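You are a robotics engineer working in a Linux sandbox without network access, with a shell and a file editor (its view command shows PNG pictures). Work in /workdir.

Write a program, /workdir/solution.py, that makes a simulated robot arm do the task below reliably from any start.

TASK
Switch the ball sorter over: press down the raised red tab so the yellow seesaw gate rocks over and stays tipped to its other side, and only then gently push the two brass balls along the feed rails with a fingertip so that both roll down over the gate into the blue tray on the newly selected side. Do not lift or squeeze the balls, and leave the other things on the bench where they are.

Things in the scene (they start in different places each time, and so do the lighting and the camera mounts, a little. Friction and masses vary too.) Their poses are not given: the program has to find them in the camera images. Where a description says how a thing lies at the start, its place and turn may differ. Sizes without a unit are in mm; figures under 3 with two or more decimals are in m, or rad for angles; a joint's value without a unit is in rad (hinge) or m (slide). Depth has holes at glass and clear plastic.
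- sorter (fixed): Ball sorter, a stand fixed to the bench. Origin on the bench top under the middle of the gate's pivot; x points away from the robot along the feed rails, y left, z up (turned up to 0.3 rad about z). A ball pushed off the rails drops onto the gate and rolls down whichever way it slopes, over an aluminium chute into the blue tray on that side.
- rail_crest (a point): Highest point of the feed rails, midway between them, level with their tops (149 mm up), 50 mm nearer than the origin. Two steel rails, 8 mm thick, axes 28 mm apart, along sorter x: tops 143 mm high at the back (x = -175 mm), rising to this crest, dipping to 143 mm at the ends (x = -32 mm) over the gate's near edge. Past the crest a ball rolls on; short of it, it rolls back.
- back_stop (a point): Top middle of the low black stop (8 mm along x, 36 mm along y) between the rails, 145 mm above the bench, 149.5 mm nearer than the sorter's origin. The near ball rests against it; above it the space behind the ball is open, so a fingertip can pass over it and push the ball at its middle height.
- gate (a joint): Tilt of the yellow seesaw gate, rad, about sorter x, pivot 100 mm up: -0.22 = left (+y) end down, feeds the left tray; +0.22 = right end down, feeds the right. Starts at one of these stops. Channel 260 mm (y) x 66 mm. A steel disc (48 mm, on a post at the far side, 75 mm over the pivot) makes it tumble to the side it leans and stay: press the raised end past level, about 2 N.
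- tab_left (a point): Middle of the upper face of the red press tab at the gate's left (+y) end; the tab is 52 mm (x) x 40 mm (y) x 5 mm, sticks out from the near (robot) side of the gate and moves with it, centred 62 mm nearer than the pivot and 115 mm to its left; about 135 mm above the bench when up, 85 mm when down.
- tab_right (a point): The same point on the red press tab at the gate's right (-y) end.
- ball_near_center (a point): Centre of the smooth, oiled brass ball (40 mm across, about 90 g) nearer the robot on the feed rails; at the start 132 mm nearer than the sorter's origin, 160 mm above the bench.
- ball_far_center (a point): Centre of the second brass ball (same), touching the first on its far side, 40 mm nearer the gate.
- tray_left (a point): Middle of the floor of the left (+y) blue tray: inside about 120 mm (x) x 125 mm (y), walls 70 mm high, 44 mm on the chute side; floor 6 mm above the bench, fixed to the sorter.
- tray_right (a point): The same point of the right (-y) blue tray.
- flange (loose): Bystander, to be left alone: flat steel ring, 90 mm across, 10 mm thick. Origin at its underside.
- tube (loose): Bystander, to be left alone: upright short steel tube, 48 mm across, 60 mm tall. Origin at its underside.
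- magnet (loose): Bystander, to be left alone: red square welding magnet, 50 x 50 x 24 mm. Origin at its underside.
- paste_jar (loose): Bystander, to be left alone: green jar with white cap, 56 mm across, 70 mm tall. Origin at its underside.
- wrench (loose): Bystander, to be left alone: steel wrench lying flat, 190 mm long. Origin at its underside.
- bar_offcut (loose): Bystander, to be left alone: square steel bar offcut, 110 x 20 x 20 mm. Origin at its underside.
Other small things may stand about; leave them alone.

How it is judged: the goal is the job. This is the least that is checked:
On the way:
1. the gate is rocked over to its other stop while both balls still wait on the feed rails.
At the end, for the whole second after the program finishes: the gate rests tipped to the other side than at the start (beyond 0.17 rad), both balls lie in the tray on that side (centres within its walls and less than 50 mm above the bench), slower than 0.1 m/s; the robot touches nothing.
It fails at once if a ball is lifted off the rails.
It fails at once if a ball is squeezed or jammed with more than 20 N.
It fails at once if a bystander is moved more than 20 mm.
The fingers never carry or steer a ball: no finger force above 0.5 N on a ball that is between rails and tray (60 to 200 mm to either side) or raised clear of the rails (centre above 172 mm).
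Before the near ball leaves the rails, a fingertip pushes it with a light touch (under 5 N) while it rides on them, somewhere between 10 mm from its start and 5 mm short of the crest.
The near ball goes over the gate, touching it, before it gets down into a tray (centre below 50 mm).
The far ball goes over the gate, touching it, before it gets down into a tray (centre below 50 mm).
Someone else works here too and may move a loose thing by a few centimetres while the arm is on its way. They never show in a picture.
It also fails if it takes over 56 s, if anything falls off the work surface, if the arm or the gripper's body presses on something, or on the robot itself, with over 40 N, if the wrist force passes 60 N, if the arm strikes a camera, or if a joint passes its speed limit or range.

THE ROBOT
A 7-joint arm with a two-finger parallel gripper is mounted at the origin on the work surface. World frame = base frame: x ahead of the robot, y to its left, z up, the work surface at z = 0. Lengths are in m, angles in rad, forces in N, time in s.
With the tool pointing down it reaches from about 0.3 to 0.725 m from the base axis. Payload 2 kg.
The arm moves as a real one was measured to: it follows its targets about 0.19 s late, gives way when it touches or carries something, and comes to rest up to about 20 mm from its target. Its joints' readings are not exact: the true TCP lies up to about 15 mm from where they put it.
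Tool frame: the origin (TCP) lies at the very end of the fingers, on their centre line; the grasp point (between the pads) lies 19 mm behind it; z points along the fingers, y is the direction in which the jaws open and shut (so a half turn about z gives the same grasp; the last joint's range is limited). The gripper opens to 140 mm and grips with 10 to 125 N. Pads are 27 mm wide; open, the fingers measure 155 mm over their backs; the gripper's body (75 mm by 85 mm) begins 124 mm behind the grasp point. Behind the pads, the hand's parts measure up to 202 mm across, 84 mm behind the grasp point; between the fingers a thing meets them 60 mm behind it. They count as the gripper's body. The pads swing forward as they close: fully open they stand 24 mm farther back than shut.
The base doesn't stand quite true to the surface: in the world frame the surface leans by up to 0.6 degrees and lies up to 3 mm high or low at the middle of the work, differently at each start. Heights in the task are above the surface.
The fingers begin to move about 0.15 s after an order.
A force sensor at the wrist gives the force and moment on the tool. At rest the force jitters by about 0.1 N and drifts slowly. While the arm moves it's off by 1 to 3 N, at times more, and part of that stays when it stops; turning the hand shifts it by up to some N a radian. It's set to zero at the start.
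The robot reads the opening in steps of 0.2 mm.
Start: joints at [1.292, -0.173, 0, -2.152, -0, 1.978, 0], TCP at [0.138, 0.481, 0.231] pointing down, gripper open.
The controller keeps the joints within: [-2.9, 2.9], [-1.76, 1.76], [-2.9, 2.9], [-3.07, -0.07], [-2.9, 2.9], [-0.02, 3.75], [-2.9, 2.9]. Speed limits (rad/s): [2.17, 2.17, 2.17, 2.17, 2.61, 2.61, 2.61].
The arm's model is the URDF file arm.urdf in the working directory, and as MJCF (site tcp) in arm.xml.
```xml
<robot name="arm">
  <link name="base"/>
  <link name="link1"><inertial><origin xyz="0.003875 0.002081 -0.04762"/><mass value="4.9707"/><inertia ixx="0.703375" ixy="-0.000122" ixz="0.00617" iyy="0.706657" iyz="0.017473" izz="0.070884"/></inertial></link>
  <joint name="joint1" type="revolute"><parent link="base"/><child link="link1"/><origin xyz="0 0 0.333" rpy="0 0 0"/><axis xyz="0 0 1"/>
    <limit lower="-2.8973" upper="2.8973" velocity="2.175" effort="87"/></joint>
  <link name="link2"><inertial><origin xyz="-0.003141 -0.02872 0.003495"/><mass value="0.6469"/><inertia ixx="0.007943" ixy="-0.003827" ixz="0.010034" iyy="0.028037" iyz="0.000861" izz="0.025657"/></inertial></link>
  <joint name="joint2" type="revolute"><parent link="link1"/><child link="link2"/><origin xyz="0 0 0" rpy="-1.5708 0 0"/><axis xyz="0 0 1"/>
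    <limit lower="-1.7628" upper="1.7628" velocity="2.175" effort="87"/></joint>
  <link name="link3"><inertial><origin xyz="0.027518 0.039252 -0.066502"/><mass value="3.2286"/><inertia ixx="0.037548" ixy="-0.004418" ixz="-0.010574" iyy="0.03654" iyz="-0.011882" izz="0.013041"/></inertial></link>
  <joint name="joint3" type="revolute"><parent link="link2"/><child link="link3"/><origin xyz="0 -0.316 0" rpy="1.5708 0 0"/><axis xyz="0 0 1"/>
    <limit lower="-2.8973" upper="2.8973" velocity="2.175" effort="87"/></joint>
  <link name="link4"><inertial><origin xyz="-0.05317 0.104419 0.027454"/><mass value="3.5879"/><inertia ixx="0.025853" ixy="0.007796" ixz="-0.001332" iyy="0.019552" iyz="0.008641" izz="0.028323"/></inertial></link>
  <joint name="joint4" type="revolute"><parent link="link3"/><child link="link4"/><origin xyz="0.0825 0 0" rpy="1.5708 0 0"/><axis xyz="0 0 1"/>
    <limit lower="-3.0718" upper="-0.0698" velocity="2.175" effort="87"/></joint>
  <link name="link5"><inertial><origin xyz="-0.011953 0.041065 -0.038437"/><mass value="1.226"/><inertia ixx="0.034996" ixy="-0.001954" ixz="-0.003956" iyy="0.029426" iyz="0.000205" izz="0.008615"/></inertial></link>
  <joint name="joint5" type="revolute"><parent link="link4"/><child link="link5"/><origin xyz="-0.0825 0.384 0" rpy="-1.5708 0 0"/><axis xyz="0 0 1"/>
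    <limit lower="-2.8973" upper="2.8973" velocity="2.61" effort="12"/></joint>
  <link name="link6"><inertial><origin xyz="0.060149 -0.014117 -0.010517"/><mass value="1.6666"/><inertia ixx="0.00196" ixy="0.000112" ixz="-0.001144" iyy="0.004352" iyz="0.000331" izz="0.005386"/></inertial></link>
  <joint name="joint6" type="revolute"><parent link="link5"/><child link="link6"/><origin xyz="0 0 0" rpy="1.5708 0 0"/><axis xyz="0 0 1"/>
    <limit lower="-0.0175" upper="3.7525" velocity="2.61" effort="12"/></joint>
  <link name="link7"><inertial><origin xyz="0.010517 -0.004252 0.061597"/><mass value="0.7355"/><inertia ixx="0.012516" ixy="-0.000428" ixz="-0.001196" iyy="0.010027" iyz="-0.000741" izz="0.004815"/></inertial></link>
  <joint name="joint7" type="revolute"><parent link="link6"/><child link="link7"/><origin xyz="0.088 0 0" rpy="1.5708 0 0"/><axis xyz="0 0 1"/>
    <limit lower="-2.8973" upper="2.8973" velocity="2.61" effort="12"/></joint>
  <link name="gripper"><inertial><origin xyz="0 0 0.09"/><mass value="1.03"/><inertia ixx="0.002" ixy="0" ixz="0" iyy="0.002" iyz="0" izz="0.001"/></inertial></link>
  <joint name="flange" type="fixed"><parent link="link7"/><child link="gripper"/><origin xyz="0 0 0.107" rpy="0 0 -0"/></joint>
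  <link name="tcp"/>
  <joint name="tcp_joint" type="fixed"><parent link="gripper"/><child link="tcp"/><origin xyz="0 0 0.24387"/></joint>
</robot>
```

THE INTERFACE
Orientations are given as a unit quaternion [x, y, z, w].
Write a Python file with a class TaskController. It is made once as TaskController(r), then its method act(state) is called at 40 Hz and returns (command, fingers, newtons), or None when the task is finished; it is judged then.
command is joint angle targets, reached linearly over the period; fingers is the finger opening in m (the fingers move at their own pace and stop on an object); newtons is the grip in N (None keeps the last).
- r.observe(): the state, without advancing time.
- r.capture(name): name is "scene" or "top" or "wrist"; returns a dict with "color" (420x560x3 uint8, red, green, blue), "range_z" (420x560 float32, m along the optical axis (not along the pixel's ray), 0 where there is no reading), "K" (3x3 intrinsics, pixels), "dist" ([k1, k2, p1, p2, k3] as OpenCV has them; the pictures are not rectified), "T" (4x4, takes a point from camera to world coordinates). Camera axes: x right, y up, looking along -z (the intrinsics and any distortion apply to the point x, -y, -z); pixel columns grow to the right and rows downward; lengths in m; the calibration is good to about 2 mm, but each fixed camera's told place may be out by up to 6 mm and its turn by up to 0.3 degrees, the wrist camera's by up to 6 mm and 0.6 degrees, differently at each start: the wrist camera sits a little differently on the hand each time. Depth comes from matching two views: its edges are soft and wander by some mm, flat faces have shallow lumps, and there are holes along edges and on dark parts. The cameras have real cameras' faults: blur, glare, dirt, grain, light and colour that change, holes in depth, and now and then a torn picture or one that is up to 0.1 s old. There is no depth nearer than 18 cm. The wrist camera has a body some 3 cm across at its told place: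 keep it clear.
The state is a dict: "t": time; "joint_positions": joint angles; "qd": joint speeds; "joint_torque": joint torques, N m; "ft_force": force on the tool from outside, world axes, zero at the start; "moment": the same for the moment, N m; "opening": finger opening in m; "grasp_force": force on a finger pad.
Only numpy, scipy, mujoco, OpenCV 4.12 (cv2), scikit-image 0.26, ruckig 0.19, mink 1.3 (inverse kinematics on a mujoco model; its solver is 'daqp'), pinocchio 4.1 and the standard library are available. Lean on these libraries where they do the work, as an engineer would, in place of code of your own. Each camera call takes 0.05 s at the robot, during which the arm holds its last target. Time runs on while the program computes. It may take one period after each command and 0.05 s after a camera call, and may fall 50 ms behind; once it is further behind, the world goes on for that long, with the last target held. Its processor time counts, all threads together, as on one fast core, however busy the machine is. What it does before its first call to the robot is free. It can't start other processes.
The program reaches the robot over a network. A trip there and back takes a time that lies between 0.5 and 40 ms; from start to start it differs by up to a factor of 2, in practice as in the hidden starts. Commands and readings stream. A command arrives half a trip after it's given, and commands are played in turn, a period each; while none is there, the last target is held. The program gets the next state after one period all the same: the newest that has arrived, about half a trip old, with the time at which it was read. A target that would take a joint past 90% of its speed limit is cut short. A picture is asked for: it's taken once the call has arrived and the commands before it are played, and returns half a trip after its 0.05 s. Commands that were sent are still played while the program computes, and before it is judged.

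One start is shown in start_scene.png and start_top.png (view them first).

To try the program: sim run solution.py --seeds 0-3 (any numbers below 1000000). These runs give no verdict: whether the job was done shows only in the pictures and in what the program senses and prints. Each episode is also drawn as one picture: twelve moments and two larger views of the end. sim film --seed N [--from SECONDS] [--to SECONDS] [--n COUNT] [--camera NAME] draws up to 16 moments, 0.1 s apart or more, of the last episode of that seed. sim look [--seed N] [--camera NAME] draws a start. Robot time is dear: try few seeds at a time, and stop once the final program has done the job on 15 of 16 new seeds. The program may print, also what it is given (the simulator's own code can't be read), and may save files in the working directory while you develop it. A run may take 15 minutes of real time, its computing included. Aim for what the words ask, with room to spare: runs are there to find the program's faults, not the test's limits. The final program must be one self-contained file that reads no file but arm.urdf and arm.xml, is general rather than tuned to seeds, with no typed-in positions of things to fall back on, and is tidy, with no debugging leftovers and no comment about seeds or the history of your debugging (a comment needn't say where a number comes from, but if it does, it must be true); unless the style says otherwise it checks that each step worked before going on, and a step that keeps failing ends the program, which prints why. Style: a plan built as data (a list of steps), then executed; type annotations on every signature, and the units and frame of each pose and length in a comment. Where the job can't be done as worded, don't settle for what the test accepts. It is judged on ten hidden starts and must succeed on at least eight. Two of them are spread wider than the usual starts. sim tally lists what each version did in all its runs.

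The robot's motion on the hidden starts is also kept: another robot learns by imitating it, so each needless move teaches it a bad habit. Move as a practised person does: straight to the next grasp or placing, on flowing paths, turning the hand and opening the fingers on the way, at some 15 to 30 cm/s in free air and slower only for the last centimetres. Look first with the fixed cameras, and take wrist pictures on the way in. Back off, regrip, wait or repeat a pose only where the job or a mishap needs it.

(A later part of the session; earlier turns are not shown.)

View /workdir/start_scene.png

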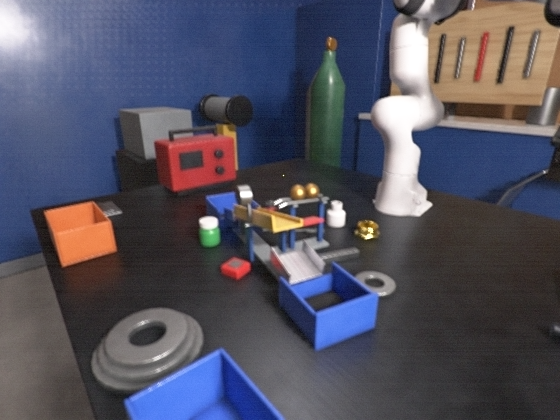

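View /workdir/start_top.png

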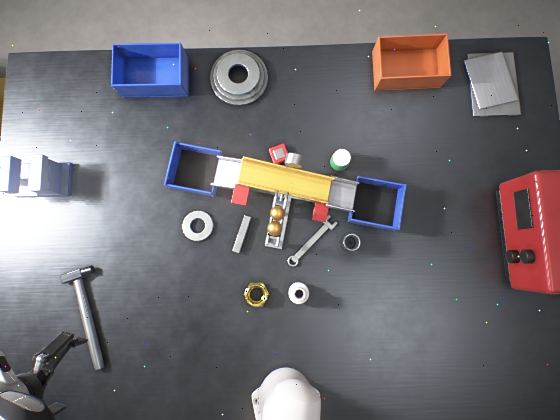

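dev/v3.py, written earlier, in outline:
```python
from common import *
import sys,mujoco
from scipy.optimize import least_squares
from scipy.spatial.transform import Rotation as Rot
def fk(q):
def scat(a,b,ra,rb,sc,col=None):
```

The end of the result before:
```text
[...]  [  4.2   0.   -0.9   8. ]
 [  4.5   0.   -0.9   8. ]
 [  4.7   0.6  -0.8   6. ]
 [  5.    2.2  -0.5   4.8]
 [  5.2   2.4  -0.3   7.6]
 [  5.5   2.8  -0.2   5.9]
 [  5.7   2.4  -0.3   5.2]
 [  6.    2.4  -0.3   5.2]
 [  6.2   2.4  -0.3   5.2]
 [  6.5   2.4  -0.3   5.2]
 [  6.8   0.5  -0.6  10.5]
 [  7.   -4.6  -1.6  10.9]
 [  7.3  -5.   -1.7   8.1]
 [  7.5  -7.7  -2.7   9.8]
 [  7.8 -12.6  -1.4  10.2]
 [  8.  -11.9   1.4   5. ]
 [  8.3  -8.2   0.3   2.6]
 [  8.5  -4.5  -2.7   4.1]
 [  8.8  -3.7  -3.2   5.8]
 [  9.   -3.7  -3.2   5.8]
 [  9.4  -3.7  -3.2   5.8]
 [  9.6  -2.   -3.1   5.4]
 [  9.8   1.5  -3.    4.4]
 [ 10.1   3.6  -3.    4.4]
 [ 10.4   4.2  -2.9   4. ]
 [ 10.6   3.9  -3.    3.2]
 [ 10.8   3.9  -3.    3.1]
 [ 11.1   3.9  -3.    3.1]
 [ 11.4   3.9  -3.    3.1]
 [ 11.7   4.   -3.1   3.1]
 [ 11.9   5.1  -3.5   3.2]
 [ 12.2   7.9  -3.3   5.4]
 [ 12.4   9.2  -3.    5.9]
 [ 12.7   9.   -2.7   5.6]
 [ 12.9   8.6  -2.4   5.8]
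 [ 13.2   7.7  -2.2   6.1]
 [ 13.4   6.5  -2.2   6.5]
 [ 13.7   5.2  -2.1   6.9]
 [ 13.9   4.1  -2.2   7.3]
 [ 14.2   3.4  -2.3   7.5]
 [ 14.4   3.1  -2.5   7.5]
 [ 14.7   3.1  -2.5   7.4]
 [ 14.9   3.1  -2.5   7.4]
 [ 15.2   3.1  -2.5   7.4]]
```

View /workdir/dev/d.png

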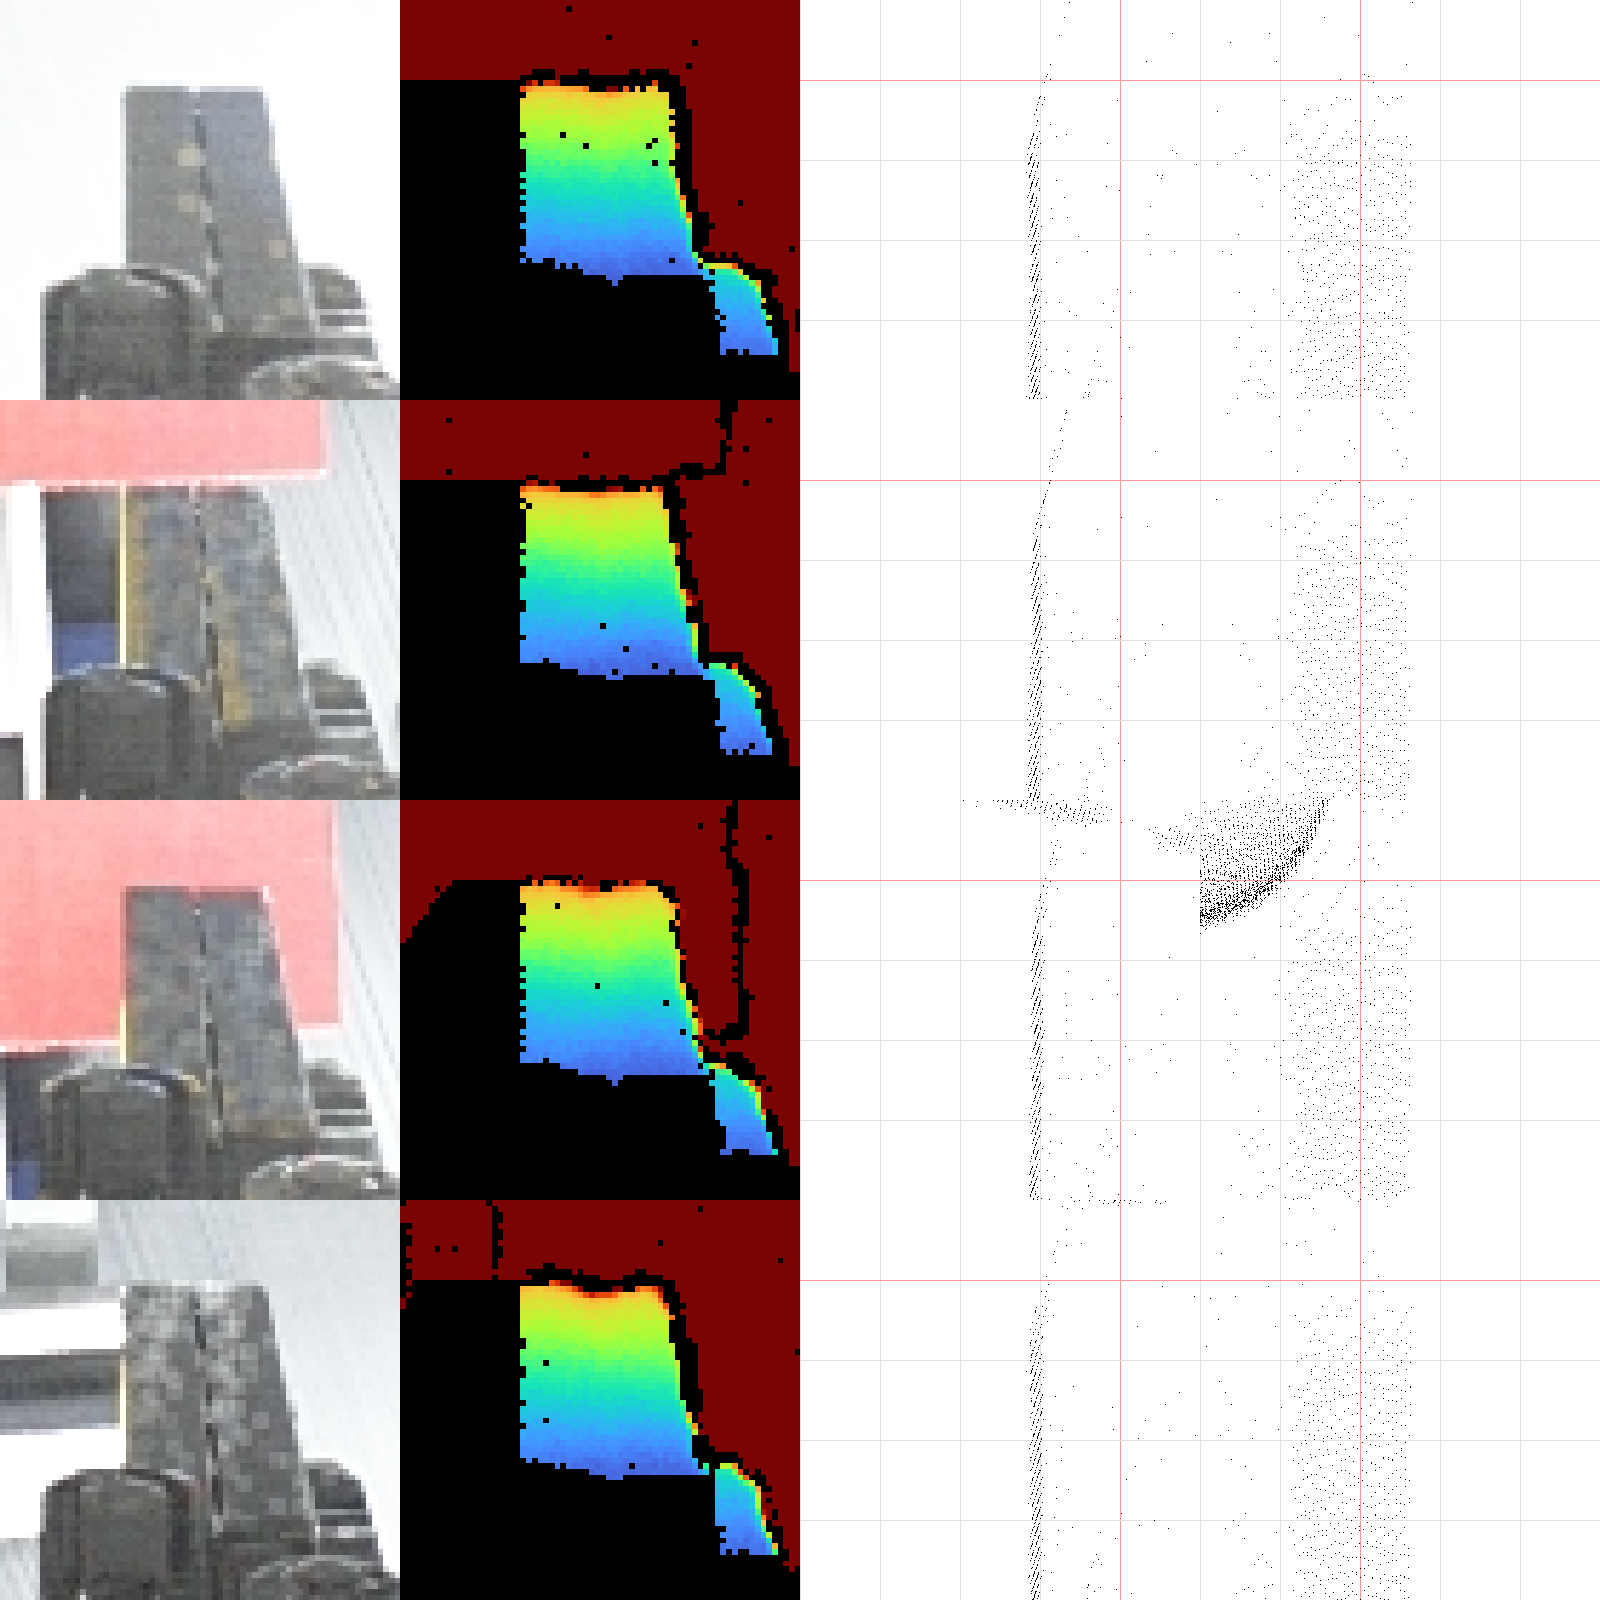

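```bash
cd /workdir; cat > dev/v4.py <<'E'
from v3 import *
def sdf(p,tilt):
    x,y,z=p.T; c,s=np.cos(tilt),np.sin(tilt); gy=c*y+s*(z-.1); gz=-s*y+c*(z-.1)
    def box(a,b,c_): q=np.stack([a,b,c_]); return np.linalg.norm(np.maximum(q,0),axis=0)+np.minimum(q.max(0),0)
    rz=np.interp(x,[-.175,-.05,-.032],[.139,.145,.139])
    D=np.stack([z,np.sqrt((x+.132)**2+y*y+(z-.1605)**2)-.02,np.sqrt((x+.092)**2+y*y+(z-.1625)**2)-.02,
      np.sqrt((abs(y)-.014)**2+(z-rz)**2+np.maximum(abs(x+.1035)-.0715,0)**2)-.004,
      box(abs(x+.062)-.026,abs(abs(gy)-.115)-.02,abs(gz-.0075)-.0025)])
    return D.min(0),D.argmin(0)
out=[]
for k in (3,4,5,6,7,8):
    P,ok=cloud(pics[k][1]); p=P[ok]; p=(p-est[2])@Rot.from_euler('z',est[1]).as_matrix()
    s=p[::13]; s=np.r_[s[s[:,2]>.06],s[s[:,2]<.03][::10]]
    x=np.zeros(6); x[2]=-.012
    f=lambda x,s:Rot.from_rotvec(x[3:]).apply(s)+x[:3]
    for sc in (.008,.003,.001): x=least_squares(lambda x:sdf(f(x,s),.22)[0],x,loss='arctan',f_scale=sc*2).x
    d,l=sdf(f(x,s),.22); print(k,x*1000,[round(np.median(d[(l==i)&(abs(d)<.004)])*1e3,1) for i in range(5)])
    out.append(f(x,p))
p=np.concatenate(out[1:]); np.save('dev/cloud.npy',p)
c,s=np.cos(.22),np.sin(.22); gy=c*p[:,1]+s*(p[:,2]-.1); gz=-s*p[:,1]+c*(p[:,2]-.1)
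a=abs(p[:,1])<.022; b=(abs(gy)>.03)&(abs(gy)<.128)&(gz>-.02); c_=abs(p[:,0])<.025; e=p[:,2]>.04
A=scat(p[a,0],p[a,2],(-200,100),(0,220),3);B=scat(p[b,0],gz[b],(-100,80),(-30,102),5)
C=scat(p[c_,1],p[c_,2],(-300,300),(0,160),3); E=scat(p[e,0][::3],p[e,1][::3],(-200,100),(-150,150),3); g=p[:,0]>.038;F=scat(gy[g],gz[g],(-150,150),(-150,150),3)
cv2.imwrite('dev/d.png',np.vstack([np.hstack([A,B]),C,np.hstack([E,F])]))
E
python dev/v4.py
```

View /workdir/dev/d.png

```text
3 [ -9.2643  10.1746 -14.8797 -12.1968  28.2197 260.388 ] [np.float64(-0.0), np.float64(-0.0), np.float64(-1.3), np.float64(0.7), np.float64(-0.0)]
4 [ -6.3669  -2.5611 -12.3179  -5.8249  29.636  -10.8423] [np.float64(0.1), np.float64(-0.3), np.float64(-0.4), np.float64(0.1), np.float64(0.1)]
5 [ -5.1318  -3.3955 -12.0453  -6.4853  29.1242 -12.4051] [np.float64(0.1), np.float64(-0.2), np.float64(-0.2), np.float64(0.1), np.float64(0.2)]
6 [-67.8105   7.3067 -15.1423  -3.1736  29.4684  76.7244] [np.float64(-0.1), np.float64(0.6), np.float64(1.4), np.float64(2.1), np.float64(0.2)]
7 [-45.0359   7.3998 -15.29    -5.2513  29.4579 104.2445] [np.float64(-0.1), np.float64(0.6), np.float64(-0.5), np.float64(1.4), np.float64(-0.1)]
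8 [ -3.989   -2.1915 -12.0588  -0.5028  27.883  -23.1356] [np.float64(0.1), np.float64(-0.3), np.float64(-0.2), np.float64(0.2), np.float64(0.1)]
```

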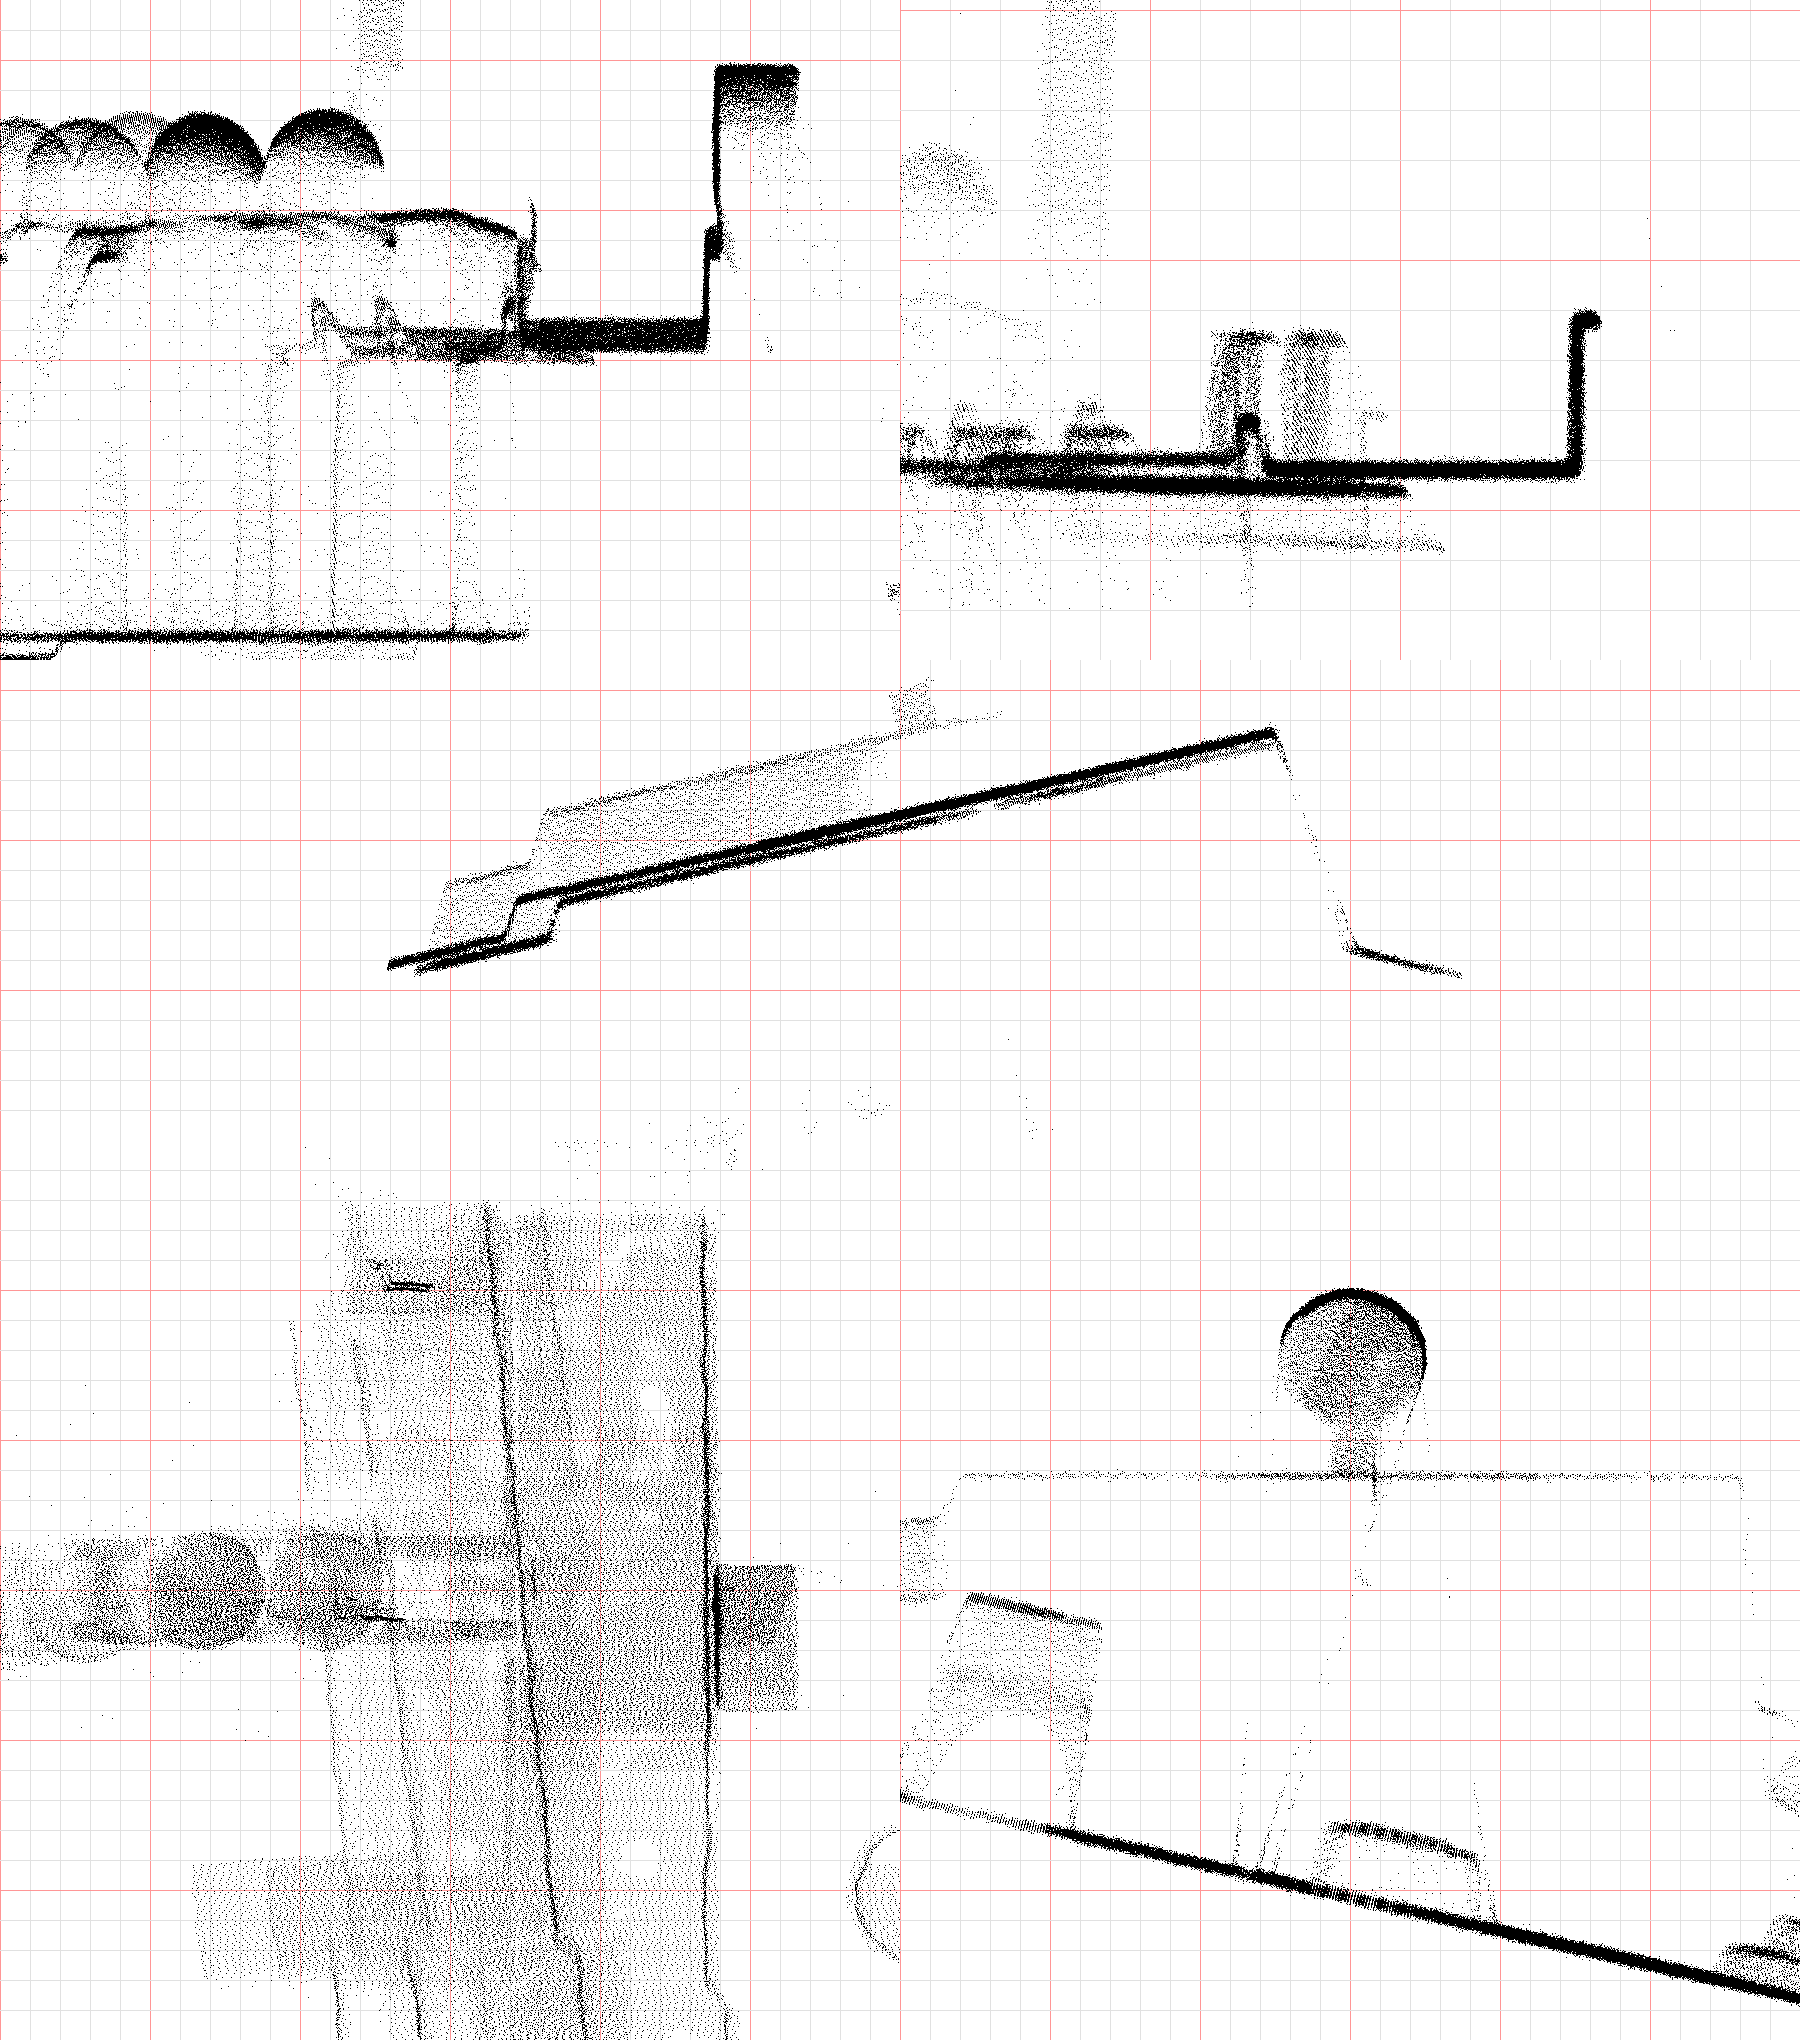

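```bash
cd /workdir; cat > solution.py <<'E'
"""Switch the ball sorter over, then push both balls off its feed rails.

The top camera finds the sorter by its shape. On the way in, the wrist camera sees the sorter and
the closed fingertips in one picture, which takes out the errors of the joint readings and of the
camera's mount. The closed fingers press the raised tab, and the back of one pushes the balls.

Units: m, rad, s and N throughout. Frames:
  world   the robot's base, as the joint readings have it;
  sorter  on the bench under the gate's pivot, x along the rails towards the gate, y left, z up;
  tool    at the fingers' end, z along the fingers, y the way the jaws open.
A pose is a 4x4 matrix that takes points from the thing's frame to the frame named with it.
"""
from __future__ import annotations

from collections import deque
from collections.abc import Callable, Generator
from dataclasses import dataclass
from typing import Any

import cv2
import mink
import mujoco
import numpy as np
from scipy.interpolate import CubicHermiteSpline
from scipy.ndimage import map_coordinates
from scipy.optimize import least_squares
from scipy.spatial.transform import Rotation

Array = np.ndarray
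Vector = tuple[float, float, float]
Picture = dict[str, Array]
State = dict[str, Any]
Motion = Generator[Array, None, str | None]  # yields joint targets; returns what went wrong

# The sorter: m, sorter frame.
PIVOT_Z = 0.100
GATE_STOP = 0.22                    # rad about x; positive with the left end up
TAB_X, TAB_Y = -0.062, 0.113        # middle of the left tab; the right one mirrors it
TAB_UP_Z, TAB_DOWN_Z = 0.135, 0.085
RAIL_X = (-0.175, -0.050, -0.032)   # back, crest, end
RAIL_TOP_Z = (0.143, 0.149, 0.143)
RAIL_Y, RAIL_RADIUS = 0.014, 0.004
BALL_RADIUS = 0.020
BALLS = np.array([[-0.132, 0.0, 0.1605], [-0.092, 0.0, 0.1625]])  # centres: near, far
TRAY_Y = 0.268                      # middle of the left tray; the right one mirrors it
TRAY_HALF = (0.060, 0.0625)         # inside, along x and y

# The closed fingertips: m, tool frame.
TIP_HALF_X, TIP_HALF_Y = 0.0135, 0.0075

PERIOD = 0.025                      # s
GRIP = 20.0                         # N, keeps the empty fingers together
FORCE_LIMIT = 10.0                  # N; the job needs about 2
TRIES = 3                           # per step of the plan
PICTURE_TRIES = 5


class Failure(Exception):
    """The job cannot go on; the message says why."""


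# ---------------------------------------------------------------------------------- geometry

def make_pose(rotation: Rotation, origin: Array | Vector) -> Array:
    """The pose with this turn and this origin (m)."""
    pose = np.eye(4)
    pose[:3, :3], pose[:3, 3] = rotation.as_matrix(), origin
    return pose


def flat_pose(x: float, y: float, yaw: float) -> Array:
    """The pose of a thing standing at x, y (m) on the plane z = 0, turned by yaw (rad)."""
    return make_pose(Rotation.from_euler("z", yaw), (x, y, 0.0))


def out_of(pose: Array, points: Array) -> Array:
    """Points (m) given in the pose's own frame, in its parent frame."""
    return points @ pose[:3, :3].T + pose[:3, 3]


def into(pose: Array, points: Array) -> Array:
    """Points (m) given in the parent frame, in the pose's own frame."""
    return (points - pose[:3, 3]) @ pose[:3, :3]


def yaw_of(pose: Array) -> float:
    """Heading (rad) of the pose's x axis in its parent frame."""
    return float(np.arctan2(pose[1, 0], pose[0, 0]))


def thinned(points: Array, count: int) -> Array:
    """At most count of the points, evenly picked."""
    return points[np.linspace(0, len(points) - 1, min(count, len(points))).astype(int)]


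def box_distance(*beyond: Array) -> Array:
    """Signed distance (m) to a box, from how far a point lies beyond it along each axis."""
    stack = np.stack(np.broadcast_arrays(*beyond))
    return np.linalg.norm(np.maximum(stack, 0), axis=0) + np.minimum(stack.max(axis=0), 0)


def sorter_distance(x: Array, y: Array, z: Array, tilt: float) -> Array:
    """Signed distance (m) from points (m, sorter frame) to the sorter's upper parts."""
    along = np.cos(tilt) * y + np.sin(tilt) * (z - PIVOT_Z)    # m, gate frame
    above = -np.sin(tilt) * y + np.cos(tilt) * (z - PIVOT_Z)
    past_end = abs(along) - 0.130
    off_rail = np.hypot(abs(y) - RAIL_Y, z + RAIL_RADIUS - np.interp(x, RAIL_X, RAIL_TOP_Z))
    parts = [
        box_distance(abs(x - 0.003) - 0.036, past_end, abs(above + 0.002) - 0.010),   # floor
        box_distance(abs(x + 0.031) - 0.002, past_end, abs(above - 0.009) - 0.009),   # near wall
        box_distance(abs(x - 0.037) - 0.002, past_end, abs(above - 0.019) - 0.019),   # far wall
        box_distance(abs(x - TAB_X) - 0.026, abs(abs(along) - 0.115) - 0.020,
                     abs(above - 0.005) - 0.005),                                     # tabs
        box_distance(abs(x - 0.0525) - 0.0135, np.hypot(along, above - 0.075) - 0.024),  # disc
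        box_distance(np.maximum(RAIL_X[0] - x, x - RAIL_X[-1]), off_rail - RAIL_RADIUS),
        box_distance(abs(x) - 0.036, abs(abs(y) - 0.168) - 0.038,
                     abs(z - 0.055 + 0.22 * (abs(y) - 0.135)) - 0.010),               # chutes
        *(np.sqrt((x - bx) ** 2 + y ** 2 + (z - bz) ** 2) - BALL_RADIUS for bx, _, bz in BALLS),
    ]
    return np.minimum.reduce(parts)


# -------------------------------------------------------------------------------- perception

@dataclass(frozen=True)
class Sighting:
    """The sorter as one picture shows it."""
    pose: Array     # world frame, as that camera has it
    raised: int     # the end of the gate that is up: +1 left, -1 right
    match: float    # share of the points about the sorter that lie on its shape
    balls: int      # how many wait on the rails


class Shape:
    """The sorter with one end of its gate up, as a distance field and as height maps."""

    VOXEL = 0.002                                # m
    LOW = np.array([-0.22, -0.22, 0.04])         # m, sorter frame: the field's corners
    HIGH = np.array([0.11, 0.22, 0.22])
    CELL = 0.005                                 # m, height map
    HALF_CELLS = 48
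    YAWS = np.arange(-0.6, 0.61, 0.06)           # rad, world frame

    def __init__(self, raised: int) -> None:
        x, y, z = (np.arange(low, high, self.VOXEL, dtype=np.float32)
                   for low, high in zip(self.LOW, self.HIGH))
        grid = np.meshgrid(x, y, z, indexing="ij")
        self.field = sorter_distance(*grid, raised * GATE_STOP).astype(np.float32)
        heights = np.where(self.field < 0, z, 0).max(axis=2)
        cells = np.arange(-self.HALF_CELLS, self.HALF_CELLS + 1) * self.CELL
        flat = np.stack(np.meshgrid(cells, cells, [0.0], indexing="ij"), axis=-1)[:, :, 0]
        self.templates = []
        for yaw in self.YAWS:
            index = (into(flat_pose(0, 0, yaw), flat) - self.LOW)[..., :2] / self.VOXEL
            self.templates.append(map_coordinates(heights, np.moveaxis(index, -1, 0), order=0))

    def distance(self, points: Array) -> Array:
        """Signed distance (m) from points (m, sorter frame) to the shape."""
        index = np.moveaxis((points - self.LOW) / self.VOXEL, -1, 0)
        return map_coordinates(self.field, index, order=1, mode="nearest")

    def search(self, height_map: Array) -> tuple[float, float, float, float]:
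        """Misfit, x, y (m from the map's first cell) and yaw (rad) of the best place in the map."""
        places = []
        for yaw, template in zip(self.YAWS, self.templates):
            misfits = cv2.matchTemplate(height_map, template, cv2.TM_SQDIFF)
            misfit, _, (column, row), _ = cv2.minMaxLoc(misfits)
            places.append((misfit, (row + self.HALF_CELLS) * self.CELL,
                           (column + self.HALF_CELLS) * self.CELL, yaw))
        return min(places)

    def fit(self, points: Array, noise: float) -> tuple[float, Array]:
        """Share of the points that lie on the shape, and its pose, both in the points' frame.

        The points (m) are level with the bench, up to 4 cm off the sorter frame, and have about
        this much noise (m).
        """
        steps = np.arange(-0.04, 0.041, 0.005)
        shifts = np.stack(np.meshgrid(steps, steps, [0.0]), axis=-1).reshape(-1, 1, 3)
        misses = np.minimum(abs(self.distance(thinned(points, 200) - shifts)), 0.008)
        guess = np.append(shifts[misses.sum(axis=1).argmin(), 0], 0.0)

        def pose(p: Array) -> Array:
            return make_pose(Rotation.from_rotvec((0.0, 0.0, p[3])), p[:3])

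        result = least_squares(lambda p: self.distance(into(pose(p + guess), points)) / noise,
                               np.zeros(4), jac="2-point", loss="cauchy", max_nfev=15,
                               x_scale=(0.003, 0.003, 0.003, 0.03), ftol=1e-4)
        return float(np.mean(abs(result.fun) < 2)), pose(result.x + guess)


def camera_points(picture: Picture, stride: int) -> tuple[Array, Array]:
    """Points (m, camera frame) and colours of every stride-th pixel that has a depth."""
    rows, columns = (stride * i for i in np.nonzero(picture["range_z"][::stride, ::stride]))
    if len(rows) == 0:
        return np.empty((0, 3)), np.empty((0, 3))
    pixels = np.column_stack([columns, rows]).astype(np.float32)[:, None]
    rays = cv2.undistortPoints(pixels, picture["K"], np.asarray(picture["dist"], float))[:, 0]
    directions = np.column_stack([rays[:, 0], -rays[:, 1], -np.ones(len(rays))])
    return directions * picture["range_z"][rows, columns, None], picture["color"][rows, columns]


def bench_pose(points: Array) -> Array | None:
    """The world frame laid onto the bench top that the points (m, world frame) show."""
    points = thinned(points[abs(points[:, 2]) < 0.05], 3000)
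    if len(points) < 300:
        return None
    design = np.column_stack([points[:, :2], np.ones(len(points))])
    plane = np.array([0.0, 0.0, np.median(points[:, 2])])
    for scale in (0.016, 0.008, 0.004, 0.003, 0.002, 0.002, 0.002):
        weights = 1 / (1 + ((points[:, 2] - design @ plane) / scale) ** 2)
        plane = np.linalg.lstsq(design * weights[:, None], points[:, 2] * weights, rcond=None)[0]
    return make_pose(Rotation.from_rotvec((plane[1], -plane[0], 0.0)), (0.0, 0.0, plane[2]))


def find_fingertip(points: Array, mount: Array) -> Array | None:
    """Where (m, tool frame) the wrist camera's points (m, tool frame) put the closed fingers' end.

    mount is the camera's told pose in the tool frame. The camera sees the fingers' narrow side.
    """
    near = points[(abs(points[:, 0] + TIP_HALF_X) < 0.015) & (abs(points[:, 1]) < 0.02)
                  & (points[:, 2] > -0.032) & (points[:, 2] < 0.025)]
    side = near[near[:, 2] < -0.012]
    if len(side) < 60:
        return None
    side_x = np.median(side[:, 0])
    edges = np.percentile(side[:, 1], (2, 98))
    if abs(edges[1] - edges[0] - 2 * TIP_HALF_Y) > 0.004:
        return None
    # Depth is soft at the fingers' end, so cut the rays with the plane of their side instead.
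    rays = near - mount[:3, 3]
    on_side = mount[:3, 3] + rays * ((side_x - mount[0, 3]) / rays[:, :1])
    strips = np.floor((on_side[:, 1] - edges.mean()) / 0.001)
    ends = [on_side[strips == i, 2].max() for i in range(-6, 6) if np.any(strips == i)]
    if len(ends) < 6:
        return None
    tip = np.array([side_x + TIP_HALF_X, edges.mean(), np.median(ends)])
    return tip if np.linalg.norm(tip) < 0.014 else None


class Eyes:
    """Finds the sorter and its balls in depth pictures."""

    MAP_CORNER = np.array([0.05, -0.70])    # m, world frame: the part of the bench searched
    MAP_CELLS = (200, 280)

    def __init__(self) -> None:
        self.shapes = {raised: Shape(raised) for raised in (1, -1)}

    def search(self, points: Array) -> Sighting | None:
        """The sorter, anywhere among the top camera's points (m, world frame)."""
        bench = bench_pose(points)
        if bench is None:
            return None
        level = into(bench, points)
        cells = np.round((level[:, :2] - self.MAP_CORNER) / Shape.CELL).astype(int)
        keep = np.all((cells >= 0) & (cells < self.MAP_CELLS), axis=1) & (level[:, 2] < 0.22)
        height_map = np.zeros(self.MAP_CELLS, np.float32)
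        np.maximum.at(height_map, tuple(cells[keep].T), level[keep, 2].astype(np.float32))
        _, x, y, yaw = min(shape.search(height_map) for shape in self.shapes.values())
        return self.refine(points, flat_pose(*(self.MAP_CORNER + (x, y)), yaw), noise=0.004)

    def refine(self, points: Array, guess: Array, noise: float) -> Sighting | None:
        """The sorter among points (m, world frame; noise in m), near the pose guess."""
        bench = bench_pose(points[np.linalg.norm(points[:, :2] - guess[:2, 3], axis=1) < 0.45])
        if bench is None:
            return None
        guess = bench @ flat_pose(*into(bench, guess[:3, 3])[:2], yaw_of(guess))
        local = into(guess, points)
        local = local[np.all((local > (-0.21, -0.17, 0.076)) & (local < (0.1, 0.17, 0.205)), axis=1)]
        if len(local) < 300:
            return None
        fits = {raised: shape.fit(thinned(local, 800), noise) for raised, shape in self.shapes.items()}
        raised = max(fits, key=lambda end: fits[end][0])
        match, pose = fits[raised]
        if match < 0.7:
            return None
        local = into(pose, local)
        on_balls = [np.sum((np.linalg.norm(local - centre, axis=1) < BALL_RADIUS + 0.005)
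                           & (local[:, 2] > centre[2])) for centre in BALLS]
        return Sighting(guess @ pose, raised, match, sum(count > 25 for count in on_balls))
E
cat > dev/t1.py <<'E'
import sys,time; sys.path.insert(0,'.')
from v3 import *
import solution as S
t=time.time(); E=S.Eyes(); print('init',time.time()-t)
allp=[];allc=[]
for i in range(8):
    d=pickle.load(open(f'dev/s{i}.pkl','rb'))['top']; t=time.time(); p,c=S.camera_points(d,1); p=S.out_of(d['T'],p); s=E.search(p)
    print(i,s.pose[:3,3],S.yaw_of(s.pose),s.raised,s.match,s.balls,time.time()-t); allp.append(S.into(s.pose,p))
    if i==0: top=s
p=np.concatenate(allp); a=abs(p[:,0])<.025; b=(p[:,2]>.03)&(p[:,2]<.08)
cv2.imwrite('dev/d.png',np.vstack([scat(p[a,1],p[a,2],(-400,400),(-10,160),2),scat(p[b,1],p[b,0],(-400,400),(-100,100),2)]))
for pc in pics[1:]:
    d=pc[1]; t=time.time(); p,c=S.camera_points(d,1); tool=d['T']@np.linalg.inv(M); pt=S.out_of(M,p)
    tip=S.find_fingertip(pt,M); t1=time.time()
    keep=~((pt[:,2]<.01)&(np.hypot(pt[:,0],pt[:,1])<.03))
    s=E.refine(S.out_of(d['T'],p[keep][::5]),top.pose,.0015)
    if s is None: print(None,tip); continue
    ps=S.into(s.pose,S.out_of(tool,tip)); o=tool[:3,3]-top.pose[:3,:3]@ps
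    print(tip*1e3,ps*1e3,(o-top.pose[:3,3])*1e3,round(S.yaw_of(s.pose),3),s.raised,round(s.match,2),s.balls,round(t1-t,3),round(time.time()-t1,3))
E
OMP_NUM_THREADS=1 python dev/t1.py
```

View /workdir/dev/d.png

```text
init 5.453326225280762
0 [ 0.6093 -0.0309  0.0032] -0.3036716818172792 1 0.93125 2 0.6189000606536865
1 [ 0.5861  0.0407 -0.0068] 0.28795390008793126 -1 0.935 2 0.5775606632232666
2 [ 0.5558 -0.1422  0.0003] -0.2541703799928809 1 0.93625 2 0.6104471683502197
3 [ 0.6452 -0.0162 -0.002 ] 0.05838658346459999 -1 0.93 2 0.40494561195373535
4 [ 0.6662 -0.0676 -0.0049] -0.2676598462245127 1 0.915 2 0.4517788887023926
5 [ 0.5817  0.1188 -0.003 ] -0.1240465486220206 -1 0.9125 2 0.43037915229797363
6 [0.5808 0.0287 0.0006] -0.0725804932115639 1 0.93375 2 0.43544554710388184
7 [0.616  0.1122 0.001 ] -0.15974744964259985 -1 0.9175 2 0.4844391345977783
None [ 0.0028 -0.0016 -0.0044]
[ 3.0196 -1.1311 -5.6835] [-231.4825  182.4735  232.9392] [1.641  0.2184 0.1755] -0.283 1 0.88 0 0.062 0.15
[ 3.0043 -1.888  -3.8026] [-170.7073  157.1654  231.7329] [3.2941 0.4087 2.5543] -0.286 1 0.95 2 0.061 0.177
[ 3.1226 -1.8595 -5.3424] [-63.33   115.191  236.2641] [2.9335 0.2223 1.7326] -0.283 1 0.97 2 0.053 0.124
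[ 3.1064 -1.8998 -1.4796] [-65.9544 113.1205 175.4255] [3.8976 0.4544 5.4098] -0.282 1 0.97 2 0.06 0.144
[ 3.1406 -1.4003 -3.3324] [-172.3107    8.7608  237.8291] [ 3.3402 -2.7284  2.3859] -0.281 1 0.95 2 0.056 0.178
[ 3.09   -1.2804 -3.509 ] [-179.6498    5.111   200.8436] [ 3.9588 -1.8664  1.9982] -0.283 1 0.95 2 0.059 0.17
Traceback (most recent call last):
  File "/workdir/dev/t1.py", line 18, in <module>
    ps=S.into(s.pose,S.out_of(tool,tip)); o=tool[:3,3]-top.pose[:3,:3]@ps
                     ~~~~~~~~^^^^^^^^^^
  File "/workdir/solution.py", line 78, in out_of
    return points @ pose[:3, :3].T + pose[:3, 3]
           ~~~~~~~^~~~~~~~~~~~~~~~
ValueError: matmul: Input operand 0 does not have enough dimensions (has 0, gufunc core with signature (n?,k),(k,m?)->(n?,m?) requires 1)
```

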